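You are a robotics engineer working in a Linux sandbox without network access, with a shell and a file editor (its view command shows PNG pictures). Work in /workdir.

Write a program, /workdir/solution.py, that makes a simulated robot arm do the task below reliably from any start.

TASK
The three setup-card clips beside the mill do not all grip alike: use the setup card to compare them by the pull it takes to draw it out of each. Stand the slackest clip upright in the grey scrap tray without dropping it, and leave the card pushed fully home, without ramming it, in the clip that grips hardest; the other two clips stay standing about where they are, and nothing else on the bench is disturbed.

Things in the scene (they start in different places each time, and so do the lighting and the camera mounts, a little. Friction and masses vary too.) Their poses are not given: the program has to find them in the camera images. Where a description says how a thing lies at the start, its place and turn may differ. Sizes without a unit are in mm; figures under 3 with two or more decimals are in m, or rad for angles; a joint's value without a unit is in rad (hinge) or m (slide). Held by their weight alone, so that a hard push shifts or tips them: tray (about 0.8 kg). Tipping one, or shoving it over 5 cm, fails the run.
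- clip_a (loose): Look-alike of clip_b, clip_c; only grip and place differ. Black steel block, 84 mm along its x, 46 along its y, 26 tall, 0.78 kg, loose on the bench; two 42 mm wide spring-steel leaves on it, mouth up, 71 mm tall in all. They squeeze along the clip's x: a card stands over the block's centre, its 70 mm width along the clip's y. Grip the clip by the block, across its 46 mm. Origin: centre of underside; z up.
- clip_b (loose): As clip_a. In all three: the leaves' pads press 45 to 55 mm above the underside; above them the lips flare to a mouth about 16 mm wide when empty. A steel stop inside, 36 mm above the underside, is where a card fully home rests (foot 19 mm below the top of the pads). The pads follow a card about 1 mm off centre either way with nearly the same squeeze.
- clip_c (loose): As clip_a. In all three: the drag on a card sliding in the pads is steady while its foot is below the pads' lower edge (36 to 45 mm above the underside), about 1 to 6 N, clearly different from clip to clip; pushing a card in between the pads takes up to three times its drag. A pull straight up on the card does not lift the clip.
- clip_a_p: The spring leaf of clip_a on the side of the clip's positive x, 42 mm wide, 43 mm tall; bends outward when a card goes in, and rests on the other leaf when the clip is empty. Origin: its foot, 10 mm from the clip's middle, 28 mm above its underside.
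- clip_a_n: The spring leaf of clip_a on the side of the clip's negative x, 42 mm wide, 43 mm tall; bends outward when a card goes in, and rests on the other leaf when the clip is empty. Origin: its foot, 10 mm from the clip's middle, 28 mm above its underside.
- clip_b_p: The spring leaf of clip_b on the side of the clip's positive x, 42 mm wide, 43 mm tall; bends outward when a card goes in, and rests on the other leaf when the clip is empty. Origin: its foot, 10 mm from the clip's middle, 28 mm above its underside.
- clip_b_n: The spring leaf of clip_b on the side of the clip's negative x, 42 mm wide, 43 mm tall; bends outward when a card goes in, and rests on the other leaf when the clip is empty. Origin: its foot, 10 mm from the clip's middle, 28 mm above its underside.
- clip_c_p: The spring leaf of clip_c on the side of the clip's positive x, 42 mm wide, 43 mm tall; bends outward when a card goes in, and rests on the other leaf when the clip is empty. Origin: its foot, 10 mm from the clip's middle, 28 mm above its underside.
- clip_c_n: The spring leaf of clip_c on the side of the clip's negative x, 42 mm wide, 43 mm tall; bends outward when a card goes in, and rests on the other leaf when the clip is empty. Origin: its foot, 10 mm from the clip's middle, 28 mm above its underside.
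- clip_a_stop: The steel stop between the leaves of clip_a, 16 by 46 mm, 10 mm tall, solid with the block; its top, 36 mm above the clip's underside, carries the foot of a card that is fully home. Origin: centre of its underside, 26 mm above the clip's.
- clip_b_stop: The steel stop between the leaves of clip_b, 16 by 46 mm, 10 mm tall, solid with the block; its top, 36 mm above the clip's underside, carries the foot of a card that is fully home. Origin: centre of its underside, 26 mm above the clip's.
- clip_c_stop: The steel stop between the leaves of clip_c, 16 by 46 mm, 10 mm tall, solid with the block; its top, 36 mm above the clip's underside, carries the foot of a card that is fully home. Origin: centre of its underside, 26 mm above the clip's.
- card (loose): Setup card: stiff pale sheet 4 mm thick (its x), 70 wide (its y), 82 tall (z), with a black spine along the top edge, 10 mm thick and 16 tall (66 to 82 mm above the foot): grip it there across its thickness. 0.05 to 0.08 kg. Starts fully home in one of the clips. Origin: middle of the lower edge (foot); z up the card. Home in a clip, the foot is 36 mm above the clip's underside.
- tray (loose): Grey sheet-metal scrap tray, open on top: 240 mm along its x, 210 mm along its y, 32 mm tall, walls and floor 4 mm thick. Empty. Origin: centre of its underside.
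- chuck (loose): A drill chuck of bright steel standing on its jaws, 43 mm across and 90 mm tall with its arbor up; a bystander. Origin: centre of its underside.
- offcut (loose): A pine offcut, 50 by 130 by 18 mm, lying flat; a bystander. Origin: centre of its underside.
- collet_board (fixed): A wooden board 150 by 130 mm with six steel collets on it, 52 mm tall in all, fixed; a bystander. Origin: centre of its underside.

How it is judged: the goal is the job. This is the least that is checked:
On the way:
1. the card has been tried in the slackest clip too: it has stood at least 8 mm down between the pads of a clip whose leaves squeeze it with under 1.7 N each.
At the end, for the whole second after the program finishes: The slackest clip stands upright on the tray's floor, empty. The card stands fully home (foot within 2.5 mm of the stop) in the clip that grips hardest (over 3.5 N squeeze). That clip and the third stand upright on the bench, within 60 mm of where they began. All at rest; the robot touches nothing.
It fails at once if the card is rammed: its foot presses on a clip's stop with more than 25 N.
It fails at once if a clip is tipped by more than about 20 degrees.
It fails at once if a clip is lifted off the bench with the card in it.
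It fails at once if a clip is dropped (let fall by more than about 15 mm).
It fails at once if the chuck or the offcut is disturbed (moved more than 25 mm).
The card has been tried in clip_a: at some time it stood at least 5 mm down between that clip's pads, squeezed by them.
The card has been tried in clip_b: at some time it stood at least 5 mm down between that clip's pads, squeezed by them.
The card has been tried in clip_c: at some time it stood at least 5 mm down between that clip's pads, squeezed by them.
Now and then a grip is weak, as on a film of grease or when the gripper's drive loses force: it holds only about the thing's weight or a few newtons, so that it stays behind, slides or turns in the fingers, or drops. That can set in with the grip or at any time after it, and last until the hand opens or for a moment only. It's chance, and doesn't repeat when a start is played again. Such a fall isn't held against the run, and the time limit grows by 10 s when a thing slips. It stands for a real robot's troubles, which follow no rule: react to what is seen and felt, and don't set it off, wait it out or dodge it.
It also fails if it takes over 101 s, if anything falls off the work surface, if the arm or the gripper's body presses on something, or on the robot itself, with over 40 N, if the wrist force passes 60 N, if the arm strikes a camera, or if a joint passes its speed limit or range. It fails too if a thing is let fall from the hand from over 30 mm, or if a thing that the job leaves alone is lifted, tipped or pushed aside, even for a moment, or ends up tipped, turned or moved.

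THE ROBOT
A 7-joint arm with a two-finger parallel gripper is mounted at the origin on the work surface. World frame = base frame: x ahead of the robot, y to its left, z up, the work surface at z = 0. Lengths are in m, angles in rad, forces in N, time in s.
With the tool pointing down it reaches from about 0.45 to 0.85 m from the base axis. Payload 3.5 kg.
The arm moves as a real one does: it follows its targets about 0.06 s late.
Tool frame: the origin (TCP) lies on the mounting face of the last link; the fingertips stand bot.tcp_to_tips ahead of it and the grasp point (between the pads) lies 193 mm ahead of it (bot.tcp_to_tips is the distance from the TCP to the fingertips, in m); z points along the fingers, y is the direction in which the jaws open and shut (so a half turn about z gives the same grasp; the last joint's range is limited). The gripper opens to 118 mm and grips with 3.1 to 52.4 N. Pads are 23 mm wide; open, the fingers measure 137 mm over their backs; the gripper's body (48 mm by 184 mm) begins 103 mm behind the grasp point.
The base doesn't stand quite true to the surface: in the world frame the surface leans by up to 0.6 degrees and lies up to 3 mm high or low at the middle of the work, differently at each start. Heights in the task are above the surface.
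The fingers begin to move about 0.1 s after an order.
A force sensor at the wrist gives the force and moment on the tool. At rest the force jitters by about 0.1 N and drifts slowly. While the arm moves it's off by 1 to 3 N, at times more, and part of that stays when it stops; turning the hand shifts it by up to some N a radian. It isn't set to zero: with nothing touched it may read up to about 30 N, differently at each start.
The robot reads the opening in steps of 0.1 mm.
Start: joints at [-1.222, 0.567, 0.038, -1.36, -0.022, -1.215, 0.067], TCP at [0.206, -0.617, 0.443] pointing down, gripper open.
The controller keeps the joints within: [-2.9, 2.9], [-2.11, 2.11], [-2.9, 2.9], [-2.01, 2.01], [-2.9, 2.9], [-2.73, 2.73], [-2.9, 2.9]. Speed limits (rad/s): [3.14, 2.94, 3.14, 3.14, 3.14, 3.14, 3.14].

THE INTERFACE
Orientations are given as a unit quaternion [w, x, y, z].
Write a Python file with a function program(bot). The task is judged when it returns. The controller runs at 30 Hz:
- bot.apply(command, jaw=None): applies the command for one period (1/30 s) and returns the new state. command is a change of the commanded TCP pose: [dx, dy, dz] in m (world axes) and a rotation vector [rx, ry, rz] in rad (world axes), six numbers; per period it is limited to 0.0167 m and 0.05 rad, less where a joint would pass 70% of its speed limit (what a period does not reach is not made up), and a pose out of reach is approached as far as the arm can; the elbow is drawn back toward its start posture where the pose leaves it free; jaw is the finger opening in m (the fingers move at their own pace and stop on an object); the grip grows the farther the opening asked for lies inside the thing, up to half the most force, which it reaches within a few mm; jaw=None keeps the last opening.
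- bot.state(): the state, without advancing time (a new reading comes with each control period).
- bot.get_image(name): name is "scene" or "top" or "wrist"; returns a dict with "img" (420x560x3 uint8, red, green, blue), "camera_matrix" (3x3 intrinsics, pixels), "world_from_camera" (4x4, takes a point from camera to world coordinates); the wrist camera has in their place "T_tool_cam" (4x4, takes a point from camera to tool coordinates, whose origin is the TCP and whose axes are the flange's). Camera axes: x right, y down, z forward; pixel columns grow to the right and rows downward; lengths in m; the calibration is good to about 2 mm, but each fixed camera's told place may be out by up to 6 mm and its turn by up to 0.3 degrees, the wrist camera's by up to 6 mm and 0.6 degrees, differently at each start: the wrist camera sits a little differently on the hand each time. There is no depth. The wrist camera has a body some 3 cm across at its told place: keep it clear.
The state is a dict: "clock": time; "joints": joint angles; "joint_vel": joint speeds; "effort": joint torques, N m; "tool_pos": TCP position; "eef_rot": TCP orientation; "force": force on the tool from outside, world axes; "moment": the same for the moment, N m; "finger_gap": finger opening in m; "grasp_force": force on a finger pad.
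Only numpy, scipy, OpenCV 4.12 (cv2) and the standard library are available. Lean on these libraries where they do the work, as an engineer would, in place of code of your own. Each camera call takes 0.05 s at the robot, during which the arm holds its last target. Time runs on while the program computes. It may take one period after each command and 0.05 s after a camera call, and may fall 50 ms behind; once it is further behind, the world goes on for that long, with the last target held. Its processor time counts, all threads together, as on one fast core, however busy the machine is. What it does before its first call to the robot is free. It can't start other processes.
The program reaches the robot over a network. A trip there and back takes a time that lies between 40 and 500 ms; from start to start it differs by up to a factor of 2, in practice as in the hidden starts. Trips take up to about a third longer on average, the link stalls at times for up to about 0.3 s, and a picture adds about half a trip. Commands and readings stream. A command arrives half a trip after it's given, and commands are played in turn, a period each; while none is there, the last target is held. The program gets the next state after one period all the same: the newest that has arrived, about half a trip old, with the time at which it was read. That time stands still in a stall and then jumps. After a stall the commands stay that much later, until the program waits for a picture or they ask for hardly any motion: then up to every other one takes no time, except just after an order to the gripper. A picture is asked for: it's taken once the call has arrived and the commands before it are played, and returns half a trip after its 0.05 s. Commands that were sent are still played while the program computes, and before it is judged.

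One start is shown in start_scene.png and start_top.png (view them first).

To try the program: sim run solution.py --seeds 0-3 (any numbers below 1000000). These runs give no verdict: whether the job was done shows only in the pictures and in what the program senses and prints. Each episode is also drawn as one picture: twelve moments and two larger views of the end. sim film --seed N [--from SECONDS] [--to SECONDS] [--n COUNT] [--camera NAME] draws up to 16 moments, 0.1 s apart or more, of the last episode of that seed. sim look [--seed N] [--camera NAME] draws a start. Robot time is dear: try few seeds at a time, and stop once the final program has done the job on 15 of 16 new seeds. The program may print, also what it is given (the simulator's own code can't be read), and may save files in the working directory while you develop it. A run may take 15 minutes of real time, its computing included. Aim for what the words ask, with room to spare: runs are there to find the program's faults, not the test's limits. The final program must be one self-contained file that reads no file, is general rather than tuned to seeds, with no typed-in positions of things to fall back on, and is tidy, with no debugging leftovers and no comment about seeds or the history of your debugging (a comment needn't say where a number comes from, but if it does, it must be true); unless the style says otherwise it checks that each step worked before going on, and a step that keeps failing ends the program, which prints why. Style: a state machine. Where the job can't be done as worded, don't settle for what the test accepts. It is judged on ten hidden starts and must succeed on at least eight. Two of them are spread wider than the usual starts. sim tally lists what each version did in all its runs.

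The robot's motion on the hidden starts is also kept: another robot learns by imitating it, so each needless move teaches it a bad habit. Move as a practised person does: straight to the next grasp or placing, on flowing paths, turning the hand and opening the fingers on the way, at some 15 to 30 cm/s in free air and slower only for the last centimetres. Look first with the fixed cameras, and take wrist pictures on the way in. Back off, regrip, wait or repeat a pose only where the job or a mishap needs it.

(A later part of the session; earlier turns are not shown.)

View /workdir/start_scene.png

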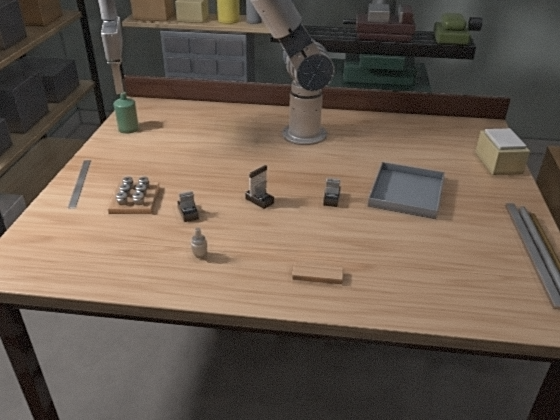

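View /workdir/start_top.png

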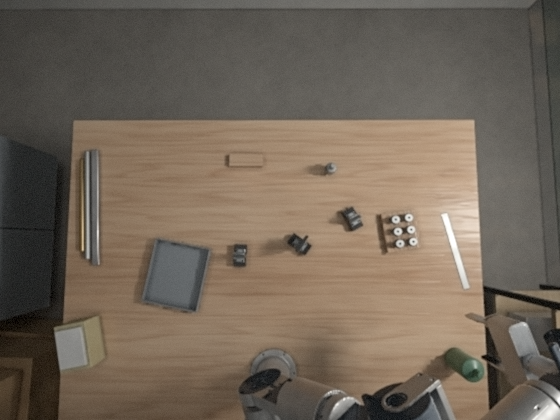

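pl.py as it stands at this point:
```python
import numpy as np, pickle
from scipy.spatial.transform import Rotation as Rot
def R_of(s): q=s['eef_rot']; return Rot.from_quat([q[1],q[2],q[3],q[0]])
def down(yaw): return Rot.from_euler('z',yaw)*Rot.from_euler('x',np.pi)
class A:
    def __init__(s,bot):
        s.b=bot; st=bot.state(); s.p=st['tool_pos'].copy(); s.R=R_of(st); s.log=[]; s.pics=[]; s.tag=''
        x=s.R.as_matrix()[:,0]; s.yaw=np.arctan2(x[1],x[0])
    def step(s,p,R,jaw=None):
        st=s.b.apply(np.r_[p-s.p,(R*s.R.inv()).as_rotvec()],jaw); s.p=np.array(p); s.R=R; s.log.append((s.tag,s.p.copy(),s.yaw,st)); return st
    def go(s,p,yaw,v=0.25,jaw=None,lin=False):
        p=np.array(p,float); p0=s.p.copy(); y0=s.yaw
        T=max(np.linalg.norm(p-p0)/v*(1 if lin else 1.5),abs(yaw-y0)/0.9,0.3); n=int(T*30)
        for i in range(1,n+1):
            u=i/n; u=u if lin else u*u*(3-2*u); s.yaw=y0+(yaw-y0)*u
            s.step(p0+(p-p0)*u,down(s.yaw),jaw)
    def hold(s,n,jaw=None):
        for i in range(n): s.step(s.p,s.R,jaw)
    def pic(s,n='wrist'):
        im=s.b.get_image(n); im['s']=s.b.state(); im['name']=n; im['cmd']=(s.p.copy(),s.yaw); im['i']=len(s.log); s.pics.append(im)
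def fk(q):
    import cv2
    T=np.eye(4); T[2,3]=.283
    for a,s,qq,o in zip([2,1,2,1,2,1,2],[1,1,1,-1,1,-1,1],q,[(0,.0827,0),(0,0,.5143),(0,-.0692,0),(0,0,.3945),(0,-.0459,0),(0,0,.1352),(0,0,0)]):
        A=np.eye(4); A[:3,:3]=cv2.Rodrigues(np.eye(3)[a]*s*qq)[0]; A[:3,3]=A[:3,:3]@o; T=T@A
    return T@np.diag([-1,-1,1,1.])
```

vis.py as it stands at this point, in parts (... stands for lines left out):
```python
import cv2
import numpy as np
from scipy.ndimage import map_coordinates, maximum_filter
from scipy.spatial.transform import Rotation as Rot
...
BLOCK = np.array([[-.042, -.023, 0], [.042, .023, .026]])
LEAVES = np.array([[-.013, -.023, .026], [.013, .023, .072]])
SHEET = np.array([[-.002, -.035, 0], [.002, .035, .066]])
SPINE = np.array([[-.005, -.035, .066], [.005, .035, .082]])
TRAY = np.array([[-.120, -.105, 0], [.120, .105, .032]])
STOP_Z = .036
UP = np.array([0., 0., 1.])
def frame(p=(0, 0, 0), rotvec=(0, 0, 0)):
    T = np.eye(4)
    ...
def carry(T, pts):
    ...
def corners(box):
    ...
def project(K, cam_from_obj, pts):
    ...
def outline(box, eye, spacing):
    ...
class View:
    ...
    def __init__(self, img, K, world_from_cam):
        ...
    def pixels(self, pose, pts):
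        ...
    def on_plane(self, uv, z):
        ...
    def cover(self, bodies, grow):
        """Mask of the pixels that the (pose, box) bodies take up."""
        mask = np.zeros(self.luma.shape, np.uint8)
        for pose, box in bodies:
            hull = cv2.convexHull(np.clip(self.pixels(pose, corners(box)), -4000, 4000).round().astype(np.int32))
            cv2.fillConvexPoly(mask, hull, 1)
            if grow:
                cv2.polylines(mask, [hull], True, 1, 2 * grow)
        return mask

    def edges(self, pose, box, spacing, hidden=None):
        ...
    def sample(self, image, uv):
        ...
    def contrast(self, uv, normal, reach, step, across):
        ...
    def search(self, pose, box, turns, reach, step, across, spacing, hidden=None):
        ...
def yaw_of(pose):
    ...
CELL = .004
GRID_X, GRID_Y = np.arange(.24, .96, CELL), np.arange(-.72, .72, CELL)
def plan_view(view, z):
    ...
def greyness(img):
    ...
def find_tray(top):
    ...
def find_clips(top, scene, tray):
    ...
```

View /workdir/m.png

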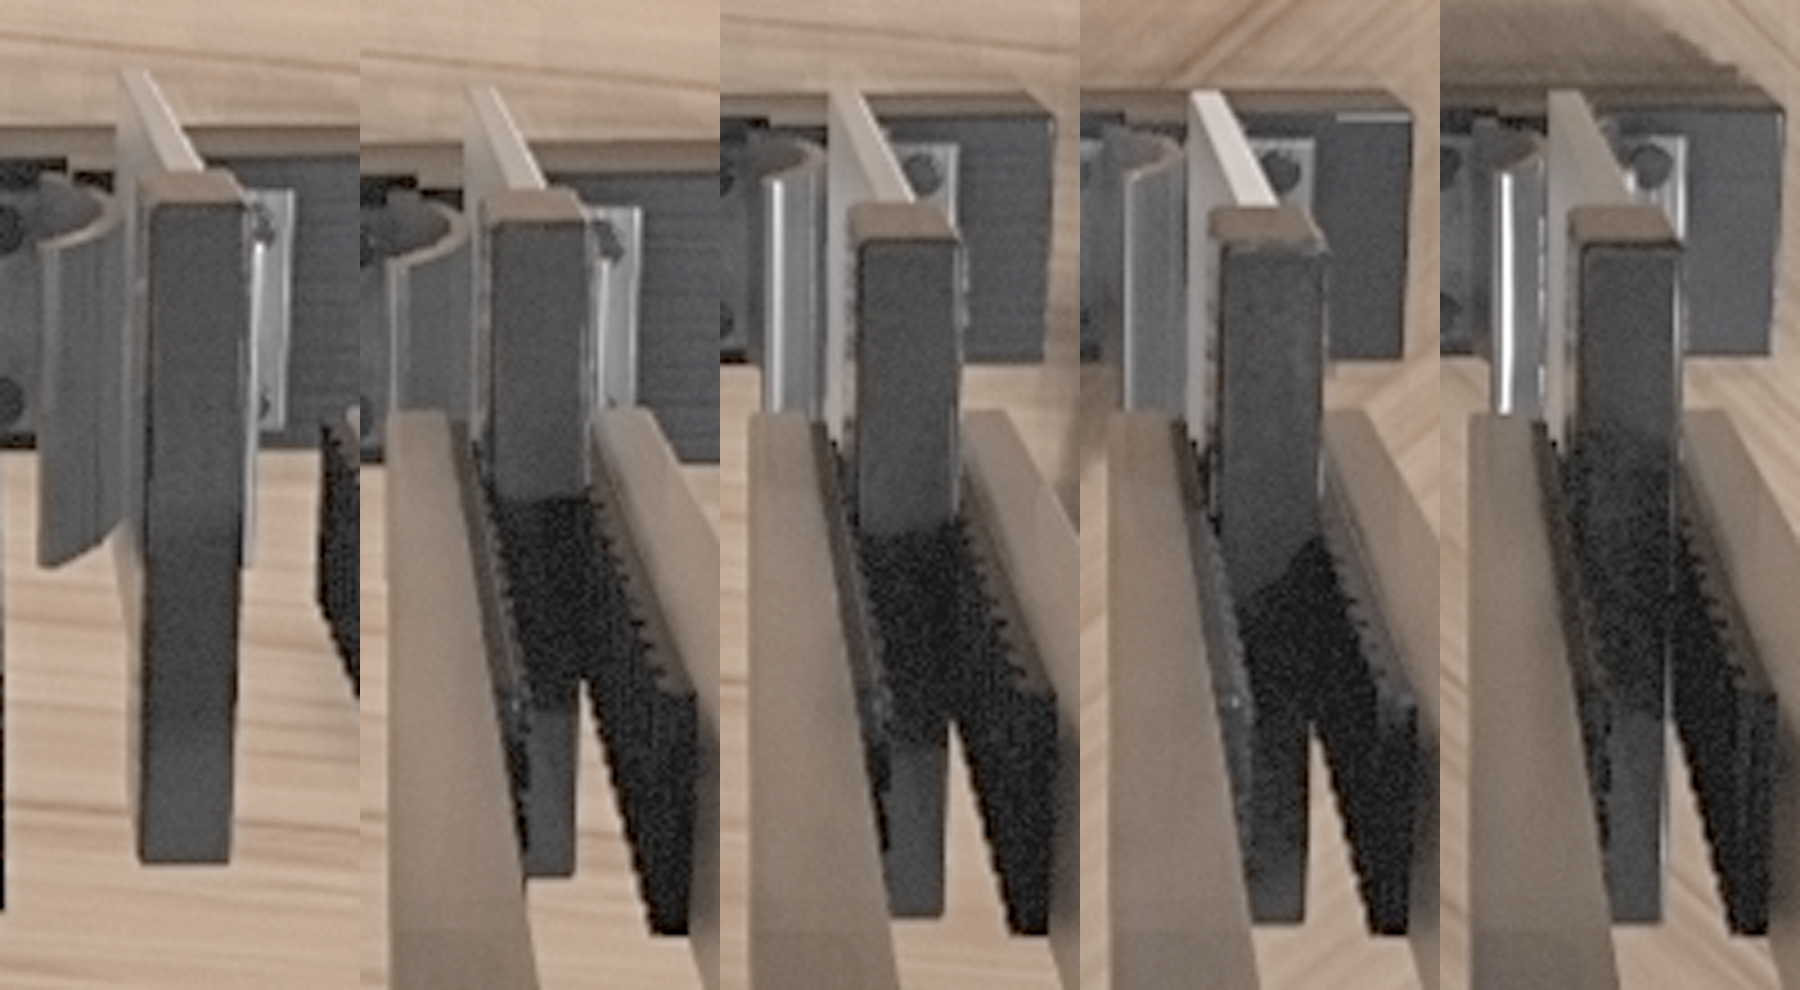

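```bash
cd /workdir; cat > solution.py <<'E'
"""Compare three card clips by their pull, scrap the slackest and leave the card in the hardest.

The fixed cameras find the clips and the tray. The wrist camera, calibrated against the finger
pads, refines each clip on the way in and shows whether a held thing has slid in the fingers.
The job itself is the state machine `Job`. Lengths are in m, angles in rad, forces in N.
"""
from collections import Counter, deque, namedtuple

import cv2
import numpy as np
from scipy.linalg import block_diag
from scipy.ndimage import maximum_filter
from scipy.optimize import least_squares
from scipy.spatial.transform import Rotation

cv2.setNumThreads(1)

# Boxes (lower corner, upper corner) in each thing's own frame.
BLOCK = np.array([[-.042, -.023, 0], [.042, .023, .026]])
LEAVES = np.array([[-.013, -.023, .026], [.013, .023, .072]])
SHEET = np.array([[-.002, -.035, 0], [.002, .035, .066]])
SPINE = np.array([[-.005, -.035, .066], [.005, .035, .082]])
TRAY = np.array([[-.120, -.105, 0], [.120, .105, .032]])
TRAY_FLOOR = .004

# Heights of the card's foot above a clip's underside.
HOME, TRIAL, PADS_TOP, MOUTH, HOVER, TRAVEL = .036, .040, .055, .073, .090, .108

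GRASP_POINT = .193                    # ahead of the TCP
CARD_REACH = GRASP_POINT + .073       # from the TCP to the foot of a card held by its spine
CLIP_REACH = GRASP_POINT + .024       # from the TCP to the underside of a held clip
CARD_JAW, CLIP_JAW = .030, .060       # openings on the way in
INNER_RADIUS = .50                    # paths bend round the base to stay this far from it

PERIOD = 1 / 30
FAST, NEAR, PUSH, PULL, TURN = .26, .09, .025, .014, 1.3    # speeds, per second
SLIP = .0025                          # a thing that moves this far in the fingers has slipped
CLEAR_MARGIN = .3                     # pulls closer together than this are measured again
TRIES = 4
UP = np.array([0., 0., 1.])


class Failure(Exception):
    """The job can't go on; the message says why."""


# ---------------------------------------------------------------- geometry

def frame(p=(0, 0, 0), rotvec=(0, 0, 0)):
    T = np.eye(4)
    T[:3, :3] = cv2.Rodrigues(np.array(rotvec, float))[0]
    T[:3, 3] = p
    return T


def pointing_down(p, yaw):
    return frame(p, UP * yaw) @ np.diag([1., -1, -1, 1])


def carry(T, pts):
    return pts @ T[:3, :3].T + T[:3, 3]


def yaw_of(pose):
    return np.arctan2(pose[1, 0], pose[0, 0])


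def corners(box):
    return np.array([[box[i, 0], box[j, 1], box[k, 2]] for i in (0, 1) for j in (0, 1) for k in (0, 1)])


def project(K, cam_from_thing, pts):
    c = carry(cam_from_thing, pts) @ K.T
    return c[..., :2] / np.maximum(c[..., 2:], 1e-3)


def outline(box, eye, spacing):
    """Points on the edges that bound a box as seen from `eye`, with each edge's direction and number."""
    pts, dirs, ids = [], [], []
    for a in range(3):
        b, c = (a + 1) % 3, (a + 2) % 3
        for i in (0, 1):
            for j in (0, 1):
                if ((eye[b] > box[i, b]) == i) != ((eye[c] > box[j, c]) == j):
                    n = max(int((box[1, a] - box[0, a]) / spacing), 1)
                    p = np.empty((n, 3))
                    p[:, a] = np.linspace(box[0, a], box[1, a], n + 2)[1:-1]
                    p[:, b], p[:, c] = box[i, b], box[j, c]
                    pts.append(p)
                    dirs.append(np.tile(np.eye(3)[a], (n, 1)))
                    ids.append(np.full(n, 4 * a + 2 * i + j))
    return np.vstack(pts), np.vstack(dirs), np.concatenate(ids)


def pad_boxes(gap):
    """The two black finger pads in the tool frame, as measured in wrist pictures."""
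    return [np.array([[-.0101, y, .1427], [.0101, y + .0025, .2035]]) for y in (gap / 2, -gap / 2 - .0025)]


def finger_boxes(gap):
    return [np.array([[-.013, y, .09], [.013, y + .011, .206]]) for y in (gap / 2, -gap / 2 - .011)]


def card_in_tool(along, reach):
    """Pose of a held card whose foot lies `along` the tool's x and `reach` ahead of the TCP."""
    return np.array([[0, 1, 0, along], [1, 0, 0, 0], [0, 0, -1, reach], [0, 0, 0, 1.]])


# ---------------------------------------------------------------- pictures

def greyness(img):
    """0 on bare wood, lit or shaded; about 1 on what has no colour."""
    f = cv2.GaussianBlur(img.astype(np.float32), (0, 0), .8)
    warmth = (f[..., 0] - f[..., 2]) / (f[..., 0] + f[..., 2] + 10)
    return 1 - warmth / max(float(np.percentile(warmth[::4, ::4], 75)), .1)


def sample(image, uv):
    flat = uv.astype(np.float32).reshape(-1, uv.shape[-2], 2)
    return cv2.remap(image, flat, None, cv2.INTER_LINEAR, borderMode=cv2.BORDER_REPLICATE).reshape(uv.shape[:-1])


class View:
    """A picture together with the pose of its camera."""

    def __init__(self, picture, camera):
        self.img, self.K, self.camera = picture["img"], picture["camera_matrix"], camera
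        self.luma = cv2.GaussianBlur(cv2.cvtColor(self.img, cv2.COLOR_RGB2GRAY).astype(np.float32), (0, 0), .6)
        self.woodness = np.log(self.luma + 15) - .8 * np.clip(greyness(self.img), 0, 1)

    def pixels(self, pose, pts):
        return project(self.K, np.linalg.solve(self.camera, pose), pts)

    def on_plane(self, uv, z):
        ray = self.camera[:3, :3] @ np.linalg.solve(self.K, [*uv, 1])
        return self.camera[:3, 3] + ray * (z - self.camera[2, 3]) / ray[2]

    def cover(self, bodies, grow):
        """Mask of the pixels that the (pose, box) bodies take up."""
        mask = np.zeros(self.luma.shape, np.uint8)
        for pose, box in bodies:
            hull = cv2.convexHull(np.clip(self.pixels(pose, corners(box)), -4000, 4000).round().astype(np.int32))
            cv2.fillConvexPoly(mask, hull, 1)
            cv2.polylines(mask, [hull], True, 1, 2 * grow)
        return mask

    def edges(self, pose, box, spacing, hidden=None):
        """The visible outline of a box: points, their pixels, outward normals and edge numbers."""
        pts, dirs, ids = outline(box, np.linalg.solve(pose, self.camera)[:3, 3], spacing)
        uv = self.pixels(pose, pts)
        along = self.pixels(pose, pts + 1e-3 * dirs) - uv
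        normal = along[:, ::-1] * [1, -1] / (np.linalg.norm(along, axis=1, keepdims=True) + 1e-9)
        normal *= np.sign(np.sum(normal * (uv - self.pixels(pose, box.mean(0))), axis=1))[:, None]
        h, w = self.luma.shape
        ok = (uv > 6).all(1) & (uv < [w - 7, h - 7]).all(1)
        if hidden is not None:
            ok[ok] = hidden[tuple(uv[ok].round().astype(int).T[::-1])] == 0
        return pts[ok], uv[ok], normal[ok], ids[ok]

    def darkness(self, uv, across):
        """How well each set of points lies on the outline of something black, up to 1."""
        return np.tanh((sample(self.woodness, uv + across) - sample(self.woodness, uv - across)) / .7).mean(-1)

    def best_shift(self, uv, across, reach, step):
        g = np.arange(-reach, reach + step / 2, step)
        shifts = np.stack(np.meshgrid(g, g), -1).reshape(-1, 1, 2)
        score = self.darkness(uv + shifts, across)
        return score.max(), shifts[score.argmax(), 0]

    def search(self, pose, box, degrees, reach, step, hidden=None):
        """Slide and turn a black box, level, to where its outline fits best: (score, pose)."""
        best = (-1., pose)
        for turn in np.radians(degrees):
            trial = pose @ frame(rotvec=UP * turn)
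            pts, uv, normal, _ = self.edges(trial, box, .004, hidden)
            if len(uv) < 8:
                continue
            score, shift = self.best_shift(uv, max(step, 1.3) * normal, reach, step)
            if score > best[0]:
                middle = carry(trial, pts.mean(0))
                trial[:3, 3] += self.on_plane(self.pixels(trial, pts.mean(0)) + shift, middle[2]) - middle
                best = (score, trial)
        return best

    def measure(self, pose, box, width, hidden=None, shift=0):
        """Find short runs of a black box's outline to a fraction of a pixel: (points, pixels, normals)."""
        pts, uv, normal, ids = self.edges(pose, box, .0015, hidden)
        s = np.arange(-width - 1, width + 1.01, .25)
        found = []
        for edge in np.unique(ids):
            members = np.flatnonzero(ids == edge)
            for run in np.array_split(members, 1 + (len(members) >= 12)):
                profile = sample(self.luma, uv[run, None] + shift + s[:, None] * normal[run, None])
                slope = np.median(profile[:, 4:] - profile[:, :-4], axis=0)
                k = slope.argmax()
                if len(run) >= 4 and slope[k] > 3 and 0 < k < len(slope) - 1:
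                    weight = np.maximum(slope - .6 * slope[k], 0) * (np.abs(s[2:-2] - s[k + 2]) < 1.5)
                    mid = run[len(run) // 2]
                    found.append([*pts[mid], *(uv[mid] + shift + normal[mid] * np.average(s[2:-2], weights=weight)),
                                  *normal[mid]])
        return np.split(np.reshape(found, (-1, 7)), [3, 5], axis=1)


def fit_card(view, pose, rises):
    """Where the two ends of the spine put a card that is expected at `pose`.

    Returns the score of the fit and the card's shift in its own frame."""
    along, rise = (g.ravel() for g in np.meshgrid(np.arange(-.006, .0061, .00025), rises))
    shifts = np.c_[np.zeros_like(along), along, rise]
    score = -.1 * np.abs(along) / .003 - .1 * np.tanh(np.abs(rise) / .003)
    for side in (-1, 1):
        end = np.array([[x, side * SPINE[1, 1], SPINE[1, 2]] for x in (-.001, 0, .001, .002, -.002)])
        outward = view.pixels(pose, end[1] * [1, 1.1, 1]) - view.pixels(pose, end[1])
        score = score + view.darkness(view.pixels(pose, end + shifts[:, None]), outward / np.linalg.norm(outward))
    return score.max(), shifts[score.argmax()]


def fit_held_clip(view, pose, hidden):
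    """How far a clip expected at `pose` has sunk and swung between the pads: (score, sink, swing)."""
    best = (-1., 0., 0.)
    pivot = UP * (CLIP_REACH - GRASP_POINT)
    shifts = np.array([[x, 0, z] for x in np.arange(-.003, .0031, .0005) for z in np.arange(-.03, .003, .001)])
    for swing in np.radians(np.arange(-24, 25, 3)):
        trial = pose @ frame(pivot, [0, swing, 0]) @ frame(-pivot)
        pts, _, normal, _ = view.edges(trial, BLOCK, .004, hidden)
        if len(pts) < 8:
            continue
        score = view.darkness(view.pixels(trial, pts + shifts[:, None]), 1.3 * normal)
        if score.max() > best[0]:
            best = (score.max(), -shifts[score.argmax(), 2], swing)
    return best


# ---------------------------------------------------------------- fixed cameras

CELL = .004
GRID_X, GRID_Y = np.arange(.20, .96, CELL), np.arange(-.72, .72, CELL)
GRID_ORIGIN = np.array([GRID_X[0], GRID_Y[0]])


def plan_view(view, z):
    """The picture laid out on a level plane ahead of the robot: rows along x, columns along y."""
    x, y = np.meshgrid(GRID_X, GRID_Y, indexing="ij")
    uv = view.pixels(np.eye(4), np.stack([x, y, np.full_like(x, z)], -1))
    return cv2.remap(view.img, uv.astype(np.float32), None, cv2.INTER_LINEAR, borderMode=cv2.BORDER_REPLICATE)


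def find_tray(plan):
    """Pose of the grey rectangle of the tray's size, or None."""
    grey = cv2.morphologyEx((greyness(plan) > .75).astype(np.uint8), cv2.MORPH_OPEN, np.ones((15, 15), np.uint8))
    best = (.07, None)
    for contour in cv2.findContours(grey, cv2.RETR_EXTERNAL, cv2.CHAIN_APPROX_NONE)[0]:
        quad = cv2.boxPoints(cv2.minAreaRect(contour))[:, ::-1] * CELL + GRID_ORIGIN
        short, long = sorted((quad[1] - quad[0], quad[2] - quad[1]), key=np.linalg.norm)
        misfit = np.abs([np.linalg.norm(long), np.linalg.norm(short)] - 2 * TRAY[1, :2]).sum()
        if misfit < best[0]:
            best = (misfit, frame([*quad.mean(0), 0], UP * np.arctan2(long[1], long[0])))
    return best[1]


def over_tray(tray, p, margin):
    return (np.abs(carry(np.linalg.inv(tray), p)[:2]) < TRAY[1, :2] + margin).all()


Sighting = namedtuple("Sighting", "score pose card")


def find_clips(top, scene, plan, tray):
    """Clip-like things, best first, each with the evidence that the card stands in it."""
    red = plan[..., 0]
    dark = np.clip(1 - red / (cv2.medianBlur(red, 51) + 1.), 0, .6).astype(np.float32)
    dark *= np.clip(.6 + greyness(plan), .5, 1)
    blob = cv2.GaussianBlur(dark, (0, 0), 4) - .7 * cv2.GaussianBlur(dark, (0, 0), 12)
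    peaks = np.argwhere((blob == maximum_filter(blob, 17)) & (blob > .06))
    found = []
    for peak in sorted(peaks, key=lambda ij: -blob[tuple(ij)]):
        pose = frame([*(GRID_ORIGIN + CELL * peak), 0])
        if len(found) == 7 or over_tray(tray, pose[:3, 3], .01) or not .35 < np.linalg.norm(pose[:2, 3]) < .9:
            continue
        _, pose = top.search(pose, BLOCK, np.arange(0, 180, 12), 4, 1)
        above, pose = top.search(pose, BLOCK, np.arange(-9, 10, 3), 1, .5)
        aside, seen = scene.search(pose, BLOCK, [0], 7, 1, scene.cover([(pose, LEAVES)], 1))
        card = sum(view.search(p @ frame(UP * HOME), SPINE, [-5, 0, 5], 2.5, .5)[0]
                   for view, p in ((scene, seen), (top, pose)))
        found.append(Sighting(above + .5 * aside + blob[tuple(peak)], pose, card))
    clips = []
    for clip in sorted(found, key=lambda c: -c.score):
        if clip.score > .6 and all(np.linalg.norm(clip.pose[:2, 3] - c.pose[:2, 3]) > .06 for c in clips):
            clips.append(clip)
    return clips


# ---------------------------------------------------------------- wrist camera

class Bench:
    """Running estimate, with covariance, of the wrist camera's mount, the surface and the clips."""

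    MOUNT, SURFACE, BLUR, SIZE = slice(0, 6), slice(6, 9), 9, 19
    ARM_PLAY = np.array([.0006] * 3 + [.0012] * 3)    # how far the tool may be from its reading

    def __init__(self, told_mount, clips):
        self.told_mount = told_mount
        self.first_seen = np.array([c[:2, 3] for c in clips])
        self.middle = self.first_seen.mean(0)
        self.x = np.r_[np.zeros(9), .2, np.ravel([[*c[:2, 3], yaw_of(c)] for c in clips])]
        shared = np.kron(np.ones((3, 3)), np.diag([.007, .007, 0]) ** 2)
        own = np.diag(np.tile([.004, .004, .08], 3) ** 2)
        self.P = block_diag(np.diag(np.r_[[.004] * 3, [.006] * 3, .0025, .006, .006, .1] ** 2), shared + own)

    def mount(self, x=None):
        x = self.x if x is None else x
        return self.told_mount @ frame(x[:3], x[3:6])

    def height(self, xy, x=None):
        level, *lean = (self.x if x is None else x)[self.SURFACE]
        return level + np.dot(lean, xy - self.middle)

    def clip(self, i, x=None):
        x = self.x if x is None else x
        place = x[10 + 3 * i:13 + 3 * i]
        return frame([*place[:2], self.height(place[:2], x)], [x[8], -x[7], 0]) @ frame(rotvec=UP * place[2])

    def top_camera_error(self):
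        return np.median([self.clip(i)[:2, 3] for i in range(3)] - self.first_seen, axis=0)

    def loosen(self, i, distance, turn):
        """Clip i may have been moved."""
        k = np.arange(10 + 3 * i, 13 + 3 * i)
        self.P[k, k] += np.square([distance, distance, turn])

    def move(self, i, pose):
        self.x[10 + 3 * i:13 + 3 * i] = *pose[:2, 3], yaw_of(pose)
        self.loosen(i, .02, .2)

    def solve(self, misfit, start):
        """Weigh a picture's misfit against the estimate. The last six unknowns are the arm's play."""
        mean = np.r_[self.x, np.zeros(6)]
        root = block_diag(np.linalg.cholesky(self.P), np.diag(self.ARM_PLAY))

        def residual(u):
            r = misfit(mean + root @ u)
            return np.r_[u, r / (1 + (r / 2) ** 2) ** .25]

        fit = least_squares(residual, np.linalg.solve(root, start - mean), method="lm", ftol=1e-3, xtol=1e-3)
        covariance = root @ np.linalg.solve(fit.jac.T @ fit.jac, root.T)
        return mean + root @ fit.x, covariance[:self.SIZE, :self.SIZE]

    def calibrate(self, picture, gap):
        """Correct the camera's mount by where it sees the open finger pads; False if it doesn't."""
        view, tool = View(picture, self.mount()), np.eye(4)
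        shifts = []
        for pad in pad_boxes(gap):
            _, uv, normal, _ = view.edges(tool, pad, .002)
            shifts.append(view.best_shift(uv, 2 * normal, 27, 1.5)[1])
        z = np.r_[self.x, np.zeros(6)]
        for width in (4, 3, 2):
            runs = [view.measure(tool, pad, width, shift=s) for pad, s in zip(pad_boxes(gap), shifts)]
            pts, uv, normal = (np.vstack(part) for part in zip(*runs))

            def misfit(z):
                return np.sum((project(view.K, np.linalg.inv(self.mount(z)), pts) - uv) * normal, axis=1) / .35

            z, P = self.solve(misfit, z)
            view.camera, shifts = self.mount(z), (0, 0)
        if np.sum(np.abs(misfit(z)) < 2) < 9:
            return False
        self.x, self.P = z[:self.SIZE], P
        return True

    def refine(self, i, view, tool, bodies, card_inside):
        """Update clip i from a wrist view in which `bodies` hide part of it; False if it isn't seen."""
        def hidden(pose):
            card = [(pose @ frame(UP * HOME), box) for box in (SHEET, SPINE) if card_inside]
            return view.cover([*bodies, *card, (pose, LEAVES)], 3)

        pose = self.clip(i)
        if self.P[10 + 3 * i, 10 + 3 * i] > .003 ** 2:
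            _, pose = view.search(pose, BLOCK, np.arange(-12, 13, 4), 33, 3, hidden(pose))
        _, pose = view.search(pose, BLOCK, [-4, -2, 0, 2, 4], 8, 2, hidden(pose))
        score, pose = view.search(pose, BLOCK, [-1, 0, 1], 2, 1, hidden(pose))
        if score < .3:
            return False
        z = np.r_[self.x, np.zeros(6)]
        z[10 + 3 * i:12 + 3 * i] = pose[:2, 3]
        z[12 + 3 * i] += yaw_of(np.linalg.solve(self.clip(i), pose))
        for width in (3.5, 2):
            pts, uv, normal = view.measure(pose, BLOCK, width, hidden(pose))
            upper = pts[:, 2] == BLOCK[1, 2]    # the sides mirror the wood, so lower edges are vague

            def camera(z):
                return tool @ frame(z[-6:-3], z[-3:]) @ self.mount(z)

            def misfit(z):
                off = np.sum((project(view.K, np.linalg.solve(camera(z), self.clip(i, z)), pts) - uv) * normal, axis=1)
                return np.where(upper, (off - z[self.BLUR]) / .2, (off - .7) / 1.)

            z, P = self.solve(misfit, z)
            view.camera, pose = camera(z), self.clip(i, z)
        if np.sum(np.abs(misfit(z)) < 3) < 5:
            return False
        self.x, self.P = z[:self.SIZE], P
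        return True


# ---------------------------------------------------------------- motion

Reading = namedtuple("Reading", "clock tool lift gap squeeze")


class Arm:
    """Streams straight legs through a smoothing window, so that one leg flows into the next."""

    WINDOW = np.hanning(13)[1:-1] / np.hanning(13).sum()

    def __init__(self, bot):
        self.bot, self.log, self.order = bot, [], None
        self.record(bot.state())
        self.restart()

    @property
    def now(self):
        return self.log[-1]

    def restart(self):
        """Take the measured pose as the commanded one."""
        self.sent = self.now.tool
        self.aim = np.r_[self.sent[:3, 3], yaw_of(self.sent)]
        self.recent = deque([self.aim] * len(self.WINDOW), len(self.WINDOW))

    def record(self, state):
        if not self.log or state["clock"] > self.now.clock:
            tool = frame(state["tool_pos"], Rotation.from_quat(state["eef_rot"], scalar_first=True).as_rotvec())
            self.log.append(Reading(state["clock"], tool, state["force"][2], state["finger_gap"], state["grasp_force"]))

    def lift(self, n=5):
        """The upward force on the tool, as the sensor reads it."""
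        return np.median([r.lift for r in self.log[-n:]])

    def jaw(self, opening):
        self.order = opening

    def tick(self):
        self.recent.append(self.aim)
        *p, yaw = self.WINDOW @ np.array(self.recent)
        target = pointing_down(p, yaw)
        turn = Rotation.from_matrix(target[:3, :3] @ self.sent[:3, :3].T).as_rotvec()
        self.record(self.bot.apply(np.r_[target[:3, 3] - self.sent[:3, 3], turn], self.order))
        self.sent, self.order = target, None

    def go(self, p, speed, yaw=None, unless=lambda: False):
        """Run one leg of the TCP's path; False if `unless` cut it short."""
        start, end = self.aim, np.r_[p, self.aim[3] if yaw is None else yaw]
        duration = max(np.linalg.norm((end - start)[:3]) / speed, abs(end[3] - start[3]) / TURN)
        for point in np.linspace(start, end, 1 + int(np.ceil(duration / PERIOD)))[1:]:
            self.aim = point
            self.tick()
            if unless():
                return False
        return True

    def rise_to(self, z, speed, unless=lambda: False):
        return self.go([*self.aim[:2], z], speed, unless=unless)

    def travel(self, p, yaw=None, speed=FAST, unless=lambda: False):
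        """Like `go`, but bowed outward where the straight leg would pass too near the base."""
        path = np.linspace(self.aim, np.r_[p, self.aim[3] if yaw is None else yaw], 60)
        radius = np.linalg.norm(path[:, :2], axis=1)
        least = np.linspace(*np.minimum(radius[[0, -1]], INNER_RADIUS), len(path))
        path[:, :2] *= (np.maximum(radius, least) / radius)[:, None]
        steps = np.diff(path, axis=0)
        time = np.r_[0, np.cumsum(np.maximum(np.linalg.norm(steps[:, :3], axis=1) / speed, np.abs(steps[:, 3]) / TURN))]
        for t in np.linspace(0, time[-1], 1 + int(np.ceil(time[-1] / PERIOD)))[1:]:
            self.aim = np.array([np.interp(t, time, column) for column in path.T])
            self.tick()
            if unless():
                return False
        return True

    def hold(self, seconds):
        for _ in range(round(seconds / PERIOD)):
            self.tick()

    def finish(self):
        """Let the last leg run out."""
        while np.abs(self.recent[0] - self.aim).max() > 1e-9:
            self.tick()

    def wait(self, until, seconds=2.):
        for _ in range(round(seconds / PERIOD)):
            if until():
                return True
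            self.tick()
        return until()

    def picture(self, name):
        picture = self.bot.get_image(name)
        self.record(self.bot.state())
        return picture

    def stop_and_look(self, settle=.13):
        """A wrist picture from the end of the path."""
        self.finish()
        self.hold(settle)
        picture = self.picture("wrist")
        if np.linalg.norm(self.now.tool[:3, 3] - self.aim[:3]) > .006:
            if not self.wait(lambda: np.linalg.norm(self.now.tool[:3, 3] - self.aim[:3]) < .004, .8):
                self.restart()
            picture = self.picture("wrist")
        return picture

    def feel_down(self, lowest, lead, force):
        """Creep down until the lift passes `force`; False if the TCP gets to `lowest` first.

        The command stays within `lead` of the measured height, however late the readings are."""
        for _ in range(round(8 / PERIOD)):
            if self.lift(2) > force:
                return True
            if self.now.tool[2, 3] < lowest:
                return False
            step = np.clip(self.aim[2] - (self.now.tool[2, 3] - lead), .0004 * PERIOD, 6 * lead * PERIOD)
            self.aim = self.aim - [0, 0, step, 0]
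            self.tick()
        return False

    def nearest_yaw(self, yaw, p):
        """Of the hand's turns that give this grasp at p, the nearest that the last joint allows."""
        options = yaw + np.pi * np.arange(-3, 4)
        options = options[np.abs(options - np.arctan2(p[1], p[0])) < 2.3]
        return options[np.abs(options - self.aim[3]).argmin()]


# ---------------------------------------------------------------- the job

class Job:
    """Each state is a method that does one step, checks it and returns the next state."""

    def __init__(self, bot):
        self.arm = Arm(bot)
        self.setbacks = Counter()
        self.bench = self.tray = self.clutter = None
        self.at = None                  # the clip being worked on
        self.pulls = [[], [], []]
        self.unchecked = None           # clip whose newest pull awaits proof that the card didn't slip
        self.card = None                # pose of the card in the tool frame
        self.card_as_seen = None        # the same by the wrist camera when it was gripped
        self.card_rise = 0.             # how far above home the card stands while it isn't held
        self.unloaded = None            # the force reading with nothing in the hand
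        self.lifted_from = None         # TCP height at which the clip was gripped

    def run(self):
        state = self.survey
        while state:
            state = state()

    def retry(self, why, state):
        self.setbacks[why] += 1
        if self.setbacks[why] >= TRIES:
            raise Failure(f"{why}, {TRIES} times")
        print(f"{self.arm.now.clock:.1f} s: {why}")
        return state

    # ---- helpers

    def tool_for_card(self, height):
        """TCP place and yaw that put the card's foot `height` above the current clip's underside."""
        clip = self.bench.clip(self.at)
        foot = carry(clip, UP * height)
        yaw = self.arm.nearest_yaw(yaw_of(clip) + np.pi / 2, foot)
        return foot - pointing_down([0, 0, 0], yaw)[:3, :3] @ self.card[:3, 3], yaw

    def card_to(self, height, speed, unless=lambda: False):
        p, yaw = self.tool_for_card(height)
        return self.arm.go(p, speed, yaw, unless)

    def foot_height(self, reading):
        return (reading.tool @ self.card)[2, 3] - self.bench.clip(self.at)[2, 3]

    def card_gone(self):
        return self.arm.now.gap < .007

    def look(self, holding=False, card_inside=False, settle=.13):
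        """Take a wrist picture and refine the current clip: (view, whether the clip was seen)."""
        picture = self.arm.stop_and_look(settle)
        tool = self.arm.now.tool
        view = View(picture, tool @ self.bench.mount())
        bodies = [(tool, box) for box in finger_boxes(self.arm.now.gap)]
        bodies += [(tool @ self.card, box) for box in (SHEET, SPINE) if holding]
        return view, self.bench.refine(self.at, view, tool, bodies, card_inside)

    def see_card(self, view, expected):
        """The card's pose in the tool frame by a wrist view."""
        view.camera = self.bench.mount()
        _, shift = fit_card(view, expected, np.arange(-.025, .0351, .0005))
        return expected @ frame(shift)

    def card_slipped(self, view):
        seen = self.see_card(view, self.card_as_seen)
        if np.linalg.norm((seen - self.card_as_seen)[:3, 3]) < SLIP:
            return False
        self.card = self.card_as_seen = seen
        return True

    def ranking(self):
        """The clips from slackest to hardest."""
        return np.argsort([np.mean(p) for p in self.pulls])

    def to_try(self):
        """Clips whose pull is unknown or too like another's."""
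        untried = [i for i in range(3) if not self.pulls[i]]
        if untried:
            return untried
        mean = [np.mean(p) for p in self.pulls]
        return [i for i in range(3) if len(self.pulls[i]) < 2
                and any(j != i and abs(mean[i] - mean[j]) < CLEAR_MARGIN for j in range(3))]

    def next_clip(self):
        return min(self.to_try() or [self.ranking()[-1]],
                   key=lambda i: np.linalg.norm(self.bench.clip(i)[:2, 3] - self.arm.aim[:2]))

    # ---- states: the card

    def survey(self):
        top, scene, wrist = (self.arm.picture(name) for name in ("top", "scene", "wrist"))
        top, scene = (View(p, p["world_from_camera"]) for p in (top, scene))
        plan = plan_view(top, TRAY[1, 2])
        self.tray = find_tray(plan)
        if self.tray is None:
            return self.retry("the tray isn't in sight", self.survey)
        clips = find_clips(top, scene, plan, self.tray)[:3]
        if len(clips) < 3:
            return self.retry("fewer than three clips are in sight", self.survey)
        self.bench = Bench(wrist["T_tool_cam"], [c.pose for c in clips])
        if not self.bench.calibrate(wrist, self.arm.now.gap):
            return self.retry("the wrist camera doesn't show the finger pads", self.survey)
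        self.clutter = greyness(plan) > .55
        self.at = int(np.argmax([c.card for c in clips]))
        return self.reach_for_card

    def reach_for_card(self):
        self.card = card_in_tool(0, CARD_REACH)
        self.arm.jaw(CARD_JAW)
        self.arm.travel(*self.tool_for_card(HOVER))
        return self.find_card

    def find_card(self):
        view, seen = self.look(card_inside=True)
        if not seen:
            self.bench.loosen(self.at, .01, .1)
            return self.retry("the clip with the card isn't where it was seen", self.find_card)
        home = self.bench.clip(self.at) @ frame(UP * HOME)
        if view.search(home, SPINE, [0], 6, 1)[0] < .15:
            self.at = (self.at + 1) % 3
            return self.retry("the card isn't in this clip", self.reach_for_card)
        return self.grip_card

    def grip_card(self):
        """Close the fingers on the spine of the card, which stands in the current clip."""
        self.card = card_in_tool(0, CARD_REACH)
        self.card_to(HOME + self.card_rise + .022, NEAR)
        self.card_to(HOME + self.card_rise, NEAR * .7)
        self.arm.finish()
        self.arm.jaw(0.)
        self.arm.hold(.3)
        view, _ = self.look(holding=True)
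        self.arm.wait(lambda: self.arm.now.gap < .012, .6)
        if not .007 < self.arm.now.gap < .012:
            return self.retry("the fingers missed the spine", self.refind_card)
        self.card = self.card_as_seen = self.see_card(view, self.card)
        if self.setbacks and any(self.pulls) or self.card_rise:
            return self.push_home
        self.card = card_in_tool(self.card[0, 3], self.card[2, 3] + self.foot_height(self.arm.now) - HOME)
        return self.draw

    def draw(self):
        """Draw the card out at a steady pace. The pull is the force between the pads less that above them."""
        arm, first = self.arm, len(self.arm.log)
        self.bench.loosen(self.at, .0007, .01)
        if not (self.card_to(MOUTH, PULL, self.card_gone) and self.card_to(HOVER, NEAR * .6, self.card_gone)):
            return self.retry("the card stayed behind in the clip", self.refind_card)
        arm.wait(lambda: self.foot_height(arm.now) > MOUTH - .002)
        height, lift = np.array([(self.foot_height(r), r.lift) for r in arm.log[first:]]).T
        dragged = (height > height[0] + .0007) & (height < PADS_TOP - .002)
        free = (height > PADS_TOP + .008) & (height < MOUTH - .001)
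        if min(dragged.sum(), free.sum()) >= 5:
            self.pulls[self.at].append(lift[free].mean() - lift[dragged].mean())
            self.unchecked = self.at
            print(f"{arm.now.clock:.1f} s: clip {self.at + 1} takes a pull of {self.pulls[self.at][-1]:.2f} N")
            return self.carry_card
        return self.retry("too few force readings came through", self.carry_card)

    def carry_card(self):
        target = self.next_clip()
        if target != self.at:
            if not self.card_to(TRAVEL, NEAR * 1.5, self.card_gone):
                return self.retry("the card stayed behind in the clip", self.refind_card)
            self.at = target
            if not self.arm.travel(*self.tool_for_card(TRAVEL), unless=self.card_gone):
                raise Failure("the card fell out of the fingers")
            self.card_to(HOVER, NEAR)
        return self.aim_card

    def aim_card(self):
        view, seen = self.look(holding=True)
        if self.card_gone():
            raise Failure("the card fell out of the fingers")
        if not seen:
            self.bench.loosen(self.at, .01, .1)
            return self.retry("the clip isn't where it was seen", self.aim_card)
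        doubted, self.unchecked = self.unchecked, None
        if self.card_slipped(view):
            if doubted is not None:
                self.pulls[doubted].pop()
            self.card_to(MOUTH, NEAR * .6)
            self.card_to(PADS_TOP - .006, PUSH)
            return self.retry("the card slid in the fingers", self.regrip_card)
        self.card_to(MOUTH, NEAR * .6)
        return self.insert if self.to_try() else self.push_home

    def insert(self):
        """Push the card between the pads, short of the stop."""
        self.card_to(TRIAL, PUSH)
        view, _ = self.look(holding=True, settle=0)
        if self.card_gone() or self.card_slipped(view):
            return self.retry("the card slid in the fingers on its way in", self.regrip_card)
        return self.draw

    def push_home(self):
        arm = self.arm
        self.card_to(min(TRIAL, self.foot_height(arm.now)), PUSH)
        arm.finish()
        arm.wait(lambda: arm.now.tool[2, 3] < arm.aim[2] + .002)
        drag = arm.lift(3)
        felt = arm.feel_down(self.tool_for_card(HOME - .005)[0][2], .001, drag + 4)
        view, _ = self.look(holding=True, settle=0)
        if self.card_gone() or self.card_slipped(view) or not felt:
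            return self.retry("the card didn't go home", self.regrip_card)
        self.card_rise = 0.
        self.card = card_in_tool(self.card[0, 3], self.card[2, 3] + self.foot_height(arm.now) - HOME)
        return self.draw if self.to_try() or self.at != self.ranking()[-1] else self.leave_card

    def regrip_card(self):
        """Open the fingers just enough to let the card go, and take it afresh."""
        self.arm.finish()
        self.arm.jaw(.018)
        self.arm.hold(.2)
        return self.locate_card

    def refind_card(self):
        self.arm.jaw(CARD_JAW)
        self.arm.hold(.2)
        return self.locate_card

    def locate_card(self):
        view, _ = self.look(card_inside=True)
        score, shift = fit_card(view, self.bench.clip(self.at) @ frame(UP * HOME), np.arange(0, .03, .0005))
        if score < .3:
            raise Failure("the card is no longer in the clip")
        self.card_rise = max(shift[2], 1e-4)
        return self.grip_card

    def leave_card(self):
        self.arm.jaw(CARD_JAW)
        self.arm.hold(.23)
        self.card_to(HOVER, NEAR * 1.5)
        self.at = int(self.ranking()[0])
        return self.reach_for_clip

    # ---- states: the slackest clip

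    def tool_for_clip(self, height):
        clip = self.bench.clip(self.at)
        p = clip[:3, 3] + UP * (CLIP_REACH + height)
        return p, self.arm.nearest_yaw(yaw_of(clip), p)

    def reach_for_clip(self):
        self.arm.jaw(CLIP_JAW)
        self.arm.travel(*self.tool_for_clip(.135))
        self.arm.go(self.tool_for_clip(.085)[0], FAST * .6)
        return self.grip_clip

    def grip_clip(self):
        arm = self.arm
        if not self.look()[1]:
            self.bench.loosen(self.at, .01, .1)
            return self.retry("the slackest clip isn't where it was seen", self.grip_clip)
        self.unloaded = arm.lift(1)
        for height, speed in ((.065, NEAR), (.015, NEAR * 1.5), (0, NEAR * .6)):
            p, yaw = self.tool_for_clip(height)
            arm.go(p, speed, yaw)
        arm.finish()
        arm.jaw(.03)
        if not arm.wait(lambda: arm.now.squeeze > 3) or abs(arm.now.gap - 2 * BLOCK[1, 1]) > .002:
            return self.retry("the fingers missed the block", self.let_clip_go)
        self.lifted_from = arm.now.tool[2, 3]
        return self.carry_clip

    def clip_gone(self):
        arm = self.arm
        aloft = all(r.tool[2, 3] > self.lifted_from + .004 for r in arm.log[-5:])
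        return arm.now.gap < 2 * BLOCK[1, 1] - .002 or (aloft and arm.lift() > self.unloaded - 3.5)

    def spot_in_tray(self):
        """A place well inside the tray that is near, but not too near the base."""
        tray = frame([*self.bench.top_camera_error(), 0]) @ self.tray
        spots = carry(tray, np.array([[x, y, 0] for x in np.linspace(-.04, .04, 9) for y in np.linspace(-.025, .025, 5)]))
        cost = np.linalg.norm(spots[:, :2] - self.arm.aim[:2], axis=1)
        cost += 5 * np.maximum(INNER_RADIUS - np.linalg.norm(spots[:, :2], axis=1), 0)
        return spots[cost.argmin(), :2]

    def route(self, goal):
        """Corners and height of a low way to the tray past what stands on the bench, else of one over it all."""
        def draw(pose, box, value):
            quad = (carry(pose, corners(box)[[0, 2, 6, 4]])[:, :2] - GRID_ORIGIN) / CELL
            cv2.fillConvexPoly(free, quad[:, ::-1].round().astype(np.int32), value)

        free = cv2.erode((~self.clutter).astype(np.uint8), np.ones((7, 7), np.uint8))
        room = np.array([[-.03] * 3, [.03] * 3])
        draw(self.tray, TRAY + room, 1)
        for xy in self.bench.first_seen:
            draw(frame([*xy, 0]), 2.4 * room, 1)
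        for i in {0, 1, 2} - {self.at}:
            for box in (BLOCK, SPINE):
                draw(self.bench.clip(i), box, 0)
        clearance = cv2.distanceTransform(free, cv2.DIST_L2, 3) * CELL
        start = self.arm.aim[:2]
        rim = [[x, y] for x in np.linspace(-.042, .042, 7) for y in (-.023, 0, .023)] + [[0, -.035], [0, .035]]
        rim = rim @ self.bench.clip(self.at)[:2, :2].T

        def gap(path):
            return sample(clearance, ((path[:, None] + rim - GRID_ORIGIN) / CELL)[..., ::-1]).min()

        needed = min(.022, gap(start[None]) - .003)
        side = (goal - start)[::-1] * [1, -1] / np.linalg.norm(goal - start)
        vias = [start + u * (goal - start) + v * side for u in (.5, .25, .75, 0) for v in np.linspace(-.12, .12, 25)]
        for via in sorted(vias, key=lambda v: np.linalg.norm(v - start) + np.linalg.norm(v - goal)):
            path = np.vstack([np.linspace(start, via, 25), np.linspace(via, goal, 25)])
            radius = np.linalg.norm(path, axis=1)
            if gap(path) >= max(needed, .008) and radius.min() > min(radius[0], radius[-1], INNER_RADIUS) - .005:
                return [via, goal], TRAY[1, 2] + .023
        return [goal], HOME + SPINE[1, 2] + .022

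    def carry_clip(self):
        arm = self.arm
        goal = self.spot_in_tray()
        way, height = self.route(goal)
        z = self.lifted_from + height
        held = (arm.rise_to(self.lifted_from + .015, NEAR * .5, self.clip_gone)
                and arm.rise_to(z, NEAR * (1 if height < .1 else 1.8), self.clip_gone))
        arm.wait(lambda: self.clip_gone() or arm.log[-6].tool[2, 3] > self.lifted_from + .004)
        if not held or self.clip_gone():
            return self.retry("the clip stayed behind", self.let_clip_go)
        if not all(arm.travel([*xy, z], speed=FAST * .85, unless=self.clip_gone) for xy in way):
            return self.retry("the clip fell out of the fingers", self.let_clip_go)
        arm.rise_to(self.lifted_from + TRAY_FLOOR + .04, NEAR * 1.5)
        return self.set_clip_down

    def set_clip_down(self):
        arm = self.arm
        view = View(arm.stop_and_look(0), self.bench.mount())
        if self.clip_gone():
            return self.retry("the clip fell out of the fingers", self.let_clip_go)
        fingers = [(np.eye(4), box) for box in finger_boxes(arm.now.gap)]
        held = frame(UP * CLIP_REACH, [np.pi, 0, 0])
        _, sink, swing = fit_held_clip(view, held, view.cover([*fingers, (held, LEAVES)], 3))
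        floor = self.bench.height(arm.aim[:2]) + TRAY_FLOOR + CLIP_REACH
        arm.rise_to(floor + .006 + max(sink, 0) + BLOCK[1, 0] * abs(swing), NEAR * .8)
        arm.finish()
        if not arm.feel_down(floor - .008, .002, self.unloaded - 2):
            raise Failure("the tray's floor wasn't felt under the clip")
        self.bench.move(self.at, arm.now.tool)
        arm.jaw(CLIP_JAW + .01)
        arm.hold(.3)
        arm.rise_to(floor + .09, NEAR * 1.7)
        return self.check_clip

    def let_clip_go(self):
        raise Failure("todo")

    def check_clip(self):
        view = View(self.arm.stop_and_look(0), self.arm.now.tool @ self.bench.mount())
        pose = frame(UP * TRAY_FLOOR) @ self.bench.clip(self.at)
        score, pose = view.search(pose, BLOCK, [-4, 0, 4], 8, 1, view.cover([(pose, LEAVES)], 3))
        if score < .15 or not over_tray(self.tray, pose[:3, 3], -.03):
            raise Failure("the clip isn't seen standing in the tray")
        print(f"{self.arm.now.clock:.1f} s: done; clip {self.at + 1} is in the tray, the card in clip {self.ranking()[-1] + 1}")
        return None


def program(bot):
    try:
        Job(bot).run()
    except Failure as why:
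        print(f"Stopped: {why}")
E
cat > devtail.py <<'E'

# ---- development wrapper
import pickle, time, os, traceback
class Spy:
    def __init__(s,b): s.b=b; s.log=[]; s.pics=[]; s.tcp_to_tips=b.tcp_to_tips; s.tag=''; s.job=None
    def state(s): return s.b.state()
    def apply(s,c,jaw=None):
        st=s.b.apply(c,jaw); j=s.job
        s.log.append((s.tag,np.array(c),jaw,st,j.at,j.card,j.arm.sent)); return st
    def get_image(s,n):
        p=s.b.get_image(n); s.pics.append(dict(p,name=n,s=s.b.state(),tag=s.tag,i=len(s.log),at=s.job.at)); return p
def spy_on(name,fmt):
    f=globals()[name]
    def g(*a): 
        r=f(*a); print('     ',name,fmt(r)); return r
    globals()[name]=g
def program(bot):
    np.set_printoptions(precision=2,suppress=True,linewidth=200)
    spy_on('fit_card',lambda r:(round(float(r[0]),2),r[1]*1e3)); spy_on('fit_held_clip',lambda r:np.array(r)*[1,1e3,57.3])
    b=Spy(bot); job=Job(b); b.job=job; state=job.survey; hist=[]
    try:
        while state:
            b.tag=state.__name__; state=state(); B=job.bench
            hist.append((b.tag,job.arm.now.clock,job.at,B.x.copy() if B else None))
            if B and VERBOSE: print('  %.1f %s at=%s'%(job.arm.now.clock,b.tag,job.at),B.clip(job.at)[:3,3]*1e3,None if job.card is None else job.card[:3,3]*1e3)
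    except Failure as why: print('Stopped:',why)
    except Exception: traceback.print_exc()
    if job.bench: print('x',job.bench.x[:10]*1e3)
    n=len(os.listdir('runs')); print('saved',n)
    pickle.dump(dict(log=b.log,pics=b.pics,hist=hist,clips=[job.bench.clip(i) for i in range(3)] if job.bench else None,pulls=job.pulls,key=os.getpid()),open('runs/%d_%d.pkl'%(n,os.getpid()),'wb'))
E
mkdir -p runs; cat > mk.sh <<'E'
(cat solution.py; echo "VERBOSE=${1:-1}"; cat devtail.py) > dev.py
E
cat > t8.py <<'E'
from solution import *; import pickle,time
from pl import R_of
np.set_printoptions(precision=2,suppress=True,linewidth=170)
log,P=pickle.load(open('d/p1.pkl','rb')); _,Q=pickle.load(open('d/p2.pkl','rb'))
top,scene=[View(p,p['world_from_camera']) for p in P[:2]]; plan=plan_view(top,.032); tray=find_tray(plan); C=find_clips(top,scene,plan,tray)[:3]
print([(c.score,c.card,c.pose[:2,3]) for c in C])
B=Bench(P[2]['T_tool_cam'],[c.pose for c in C]); t=time.process_time(); print(B.calibrate(P[2],.1179),time.process_time()-t,B.x[:6]*1e3,np.sqrt(np.diag(B.P))[:6]*1e3)
card=card_in_tool(0,.267)
for k,p in enumerate(Q):
    tool=frame(p['s']['tool_pos'],R_of(p['s']).as_rotvec()); i=int(np.argmin([np.linalg.norm(B.clip(i)[:2,3]-tool[:2,3]) for i in range(3)]))
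    t=time.process_time(); v=View(p,tool@B.mount()); hold=k in (2,3,4,5)
    ok=B.refine(i,v,tool,[(tool,b) for b in finger_boxes(p['s']['finger_gap'])]+[(tool@card,b) for b in (SHEET,SPINE) if hold],not hold); t=time.process_time()-t
    print(k,i,ok,'%.3f'%t,B.clip(i)[:3,3]*1e3,B.x[:10]*1e3)
    t=time.process_time()
    if hold: v.camera=B.mount(); r=fit_card(v,card,np.arange(-.025,.0351,.0005))
    else: r=fit_card(v,B.clip(i)@frame(UP*HOME),np.arange(-.01,.03,.0005)); print(v.search(B.clip(i)@frame(UP*HOME),SPINE,[0],6,1)[0])
    print('   ',r[0],r[1]*1e3,time.process_time()-t)
E
python3 t8.py
```

```text
[(np.float32(1.2714446), np.float32(0.2838397), array([ 0.66, -0.14])), (np.float32(1.2705716), np.float32(0.22930983), array([0.49, 0.02])), (np.float32(1.237878), np.float32(0.9394016), array([ 0.5 , -0.26]))]
True 0.04654925099999985 [-3.97 -4.48  0.84  2.56  7.65  2.15] [0.39 0.7  0.2  4.21 2.   1.76]
0 2 True 0.059 [ 490.67 -261.76   -0.13] [ -4.01  -4.55   0.86   2.15   7.86   2.15   0.29   1.75   2.33 228.03]
0.3970459
    0.7268620594070581 [  0.  -6. -10.] 0.005294568000000055
1 2 True 0.034 [ 493.14 -261.56    0.26] [ -4.05  -4.06   0.76   5.15   8.1    2.18   0.9    2.33   3.84 242.7 ]
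0.43178856
    1.1090955314497126 [ 0.  -6.  -3.5] 0.005167578000000006
2 2 True 0.034 [ 493.33 -261.26    0.11] [ -4.07  -4.06   0.76   5.14   8.17   2.18   1.03   3.15   5.55 260.82]
    1.0441723745406502 [ 0.    1.25 -1.  ] 0.006369280000000144
3 2 True 0.034 [ 493.19 -261.21    0.26] [ -4.13  -4.12   0.79   4.74   8.51   2.16   1.64   4.48   8.4  280.54]
    1.0089881498160473 [0.   1.25 5.  ] 0.006357069999999965
4 0 True 0.038 [ 646.51 -141.04    1.46] [ -4.12  -4.08   0.78   5.01   8.49   2.17   1.33   2.4    7.34 284.17]
    0.8024084705287728 [0.   1.25 6.5 ] 0.00633274000000017
5 1 True 0.044 [478.04  15.1    1.07] [ -4.16  -4.1    0.79   4.9    8.69   2.18   0.89   4.41   3.43 310.83]
    1.014732493775538 [0.   1.25 6.5 ] 0.005991749000000102
6 1 True 0.034 [478.11  15.01   0.65] [ -4.17  -4.15   0.8    4.57   8.74   2.18   0.74   5.38   2.03 320.43]
0.41748914
    1.151896254091155 [ 0. -6. -2.] 0.0052219979999998944
```

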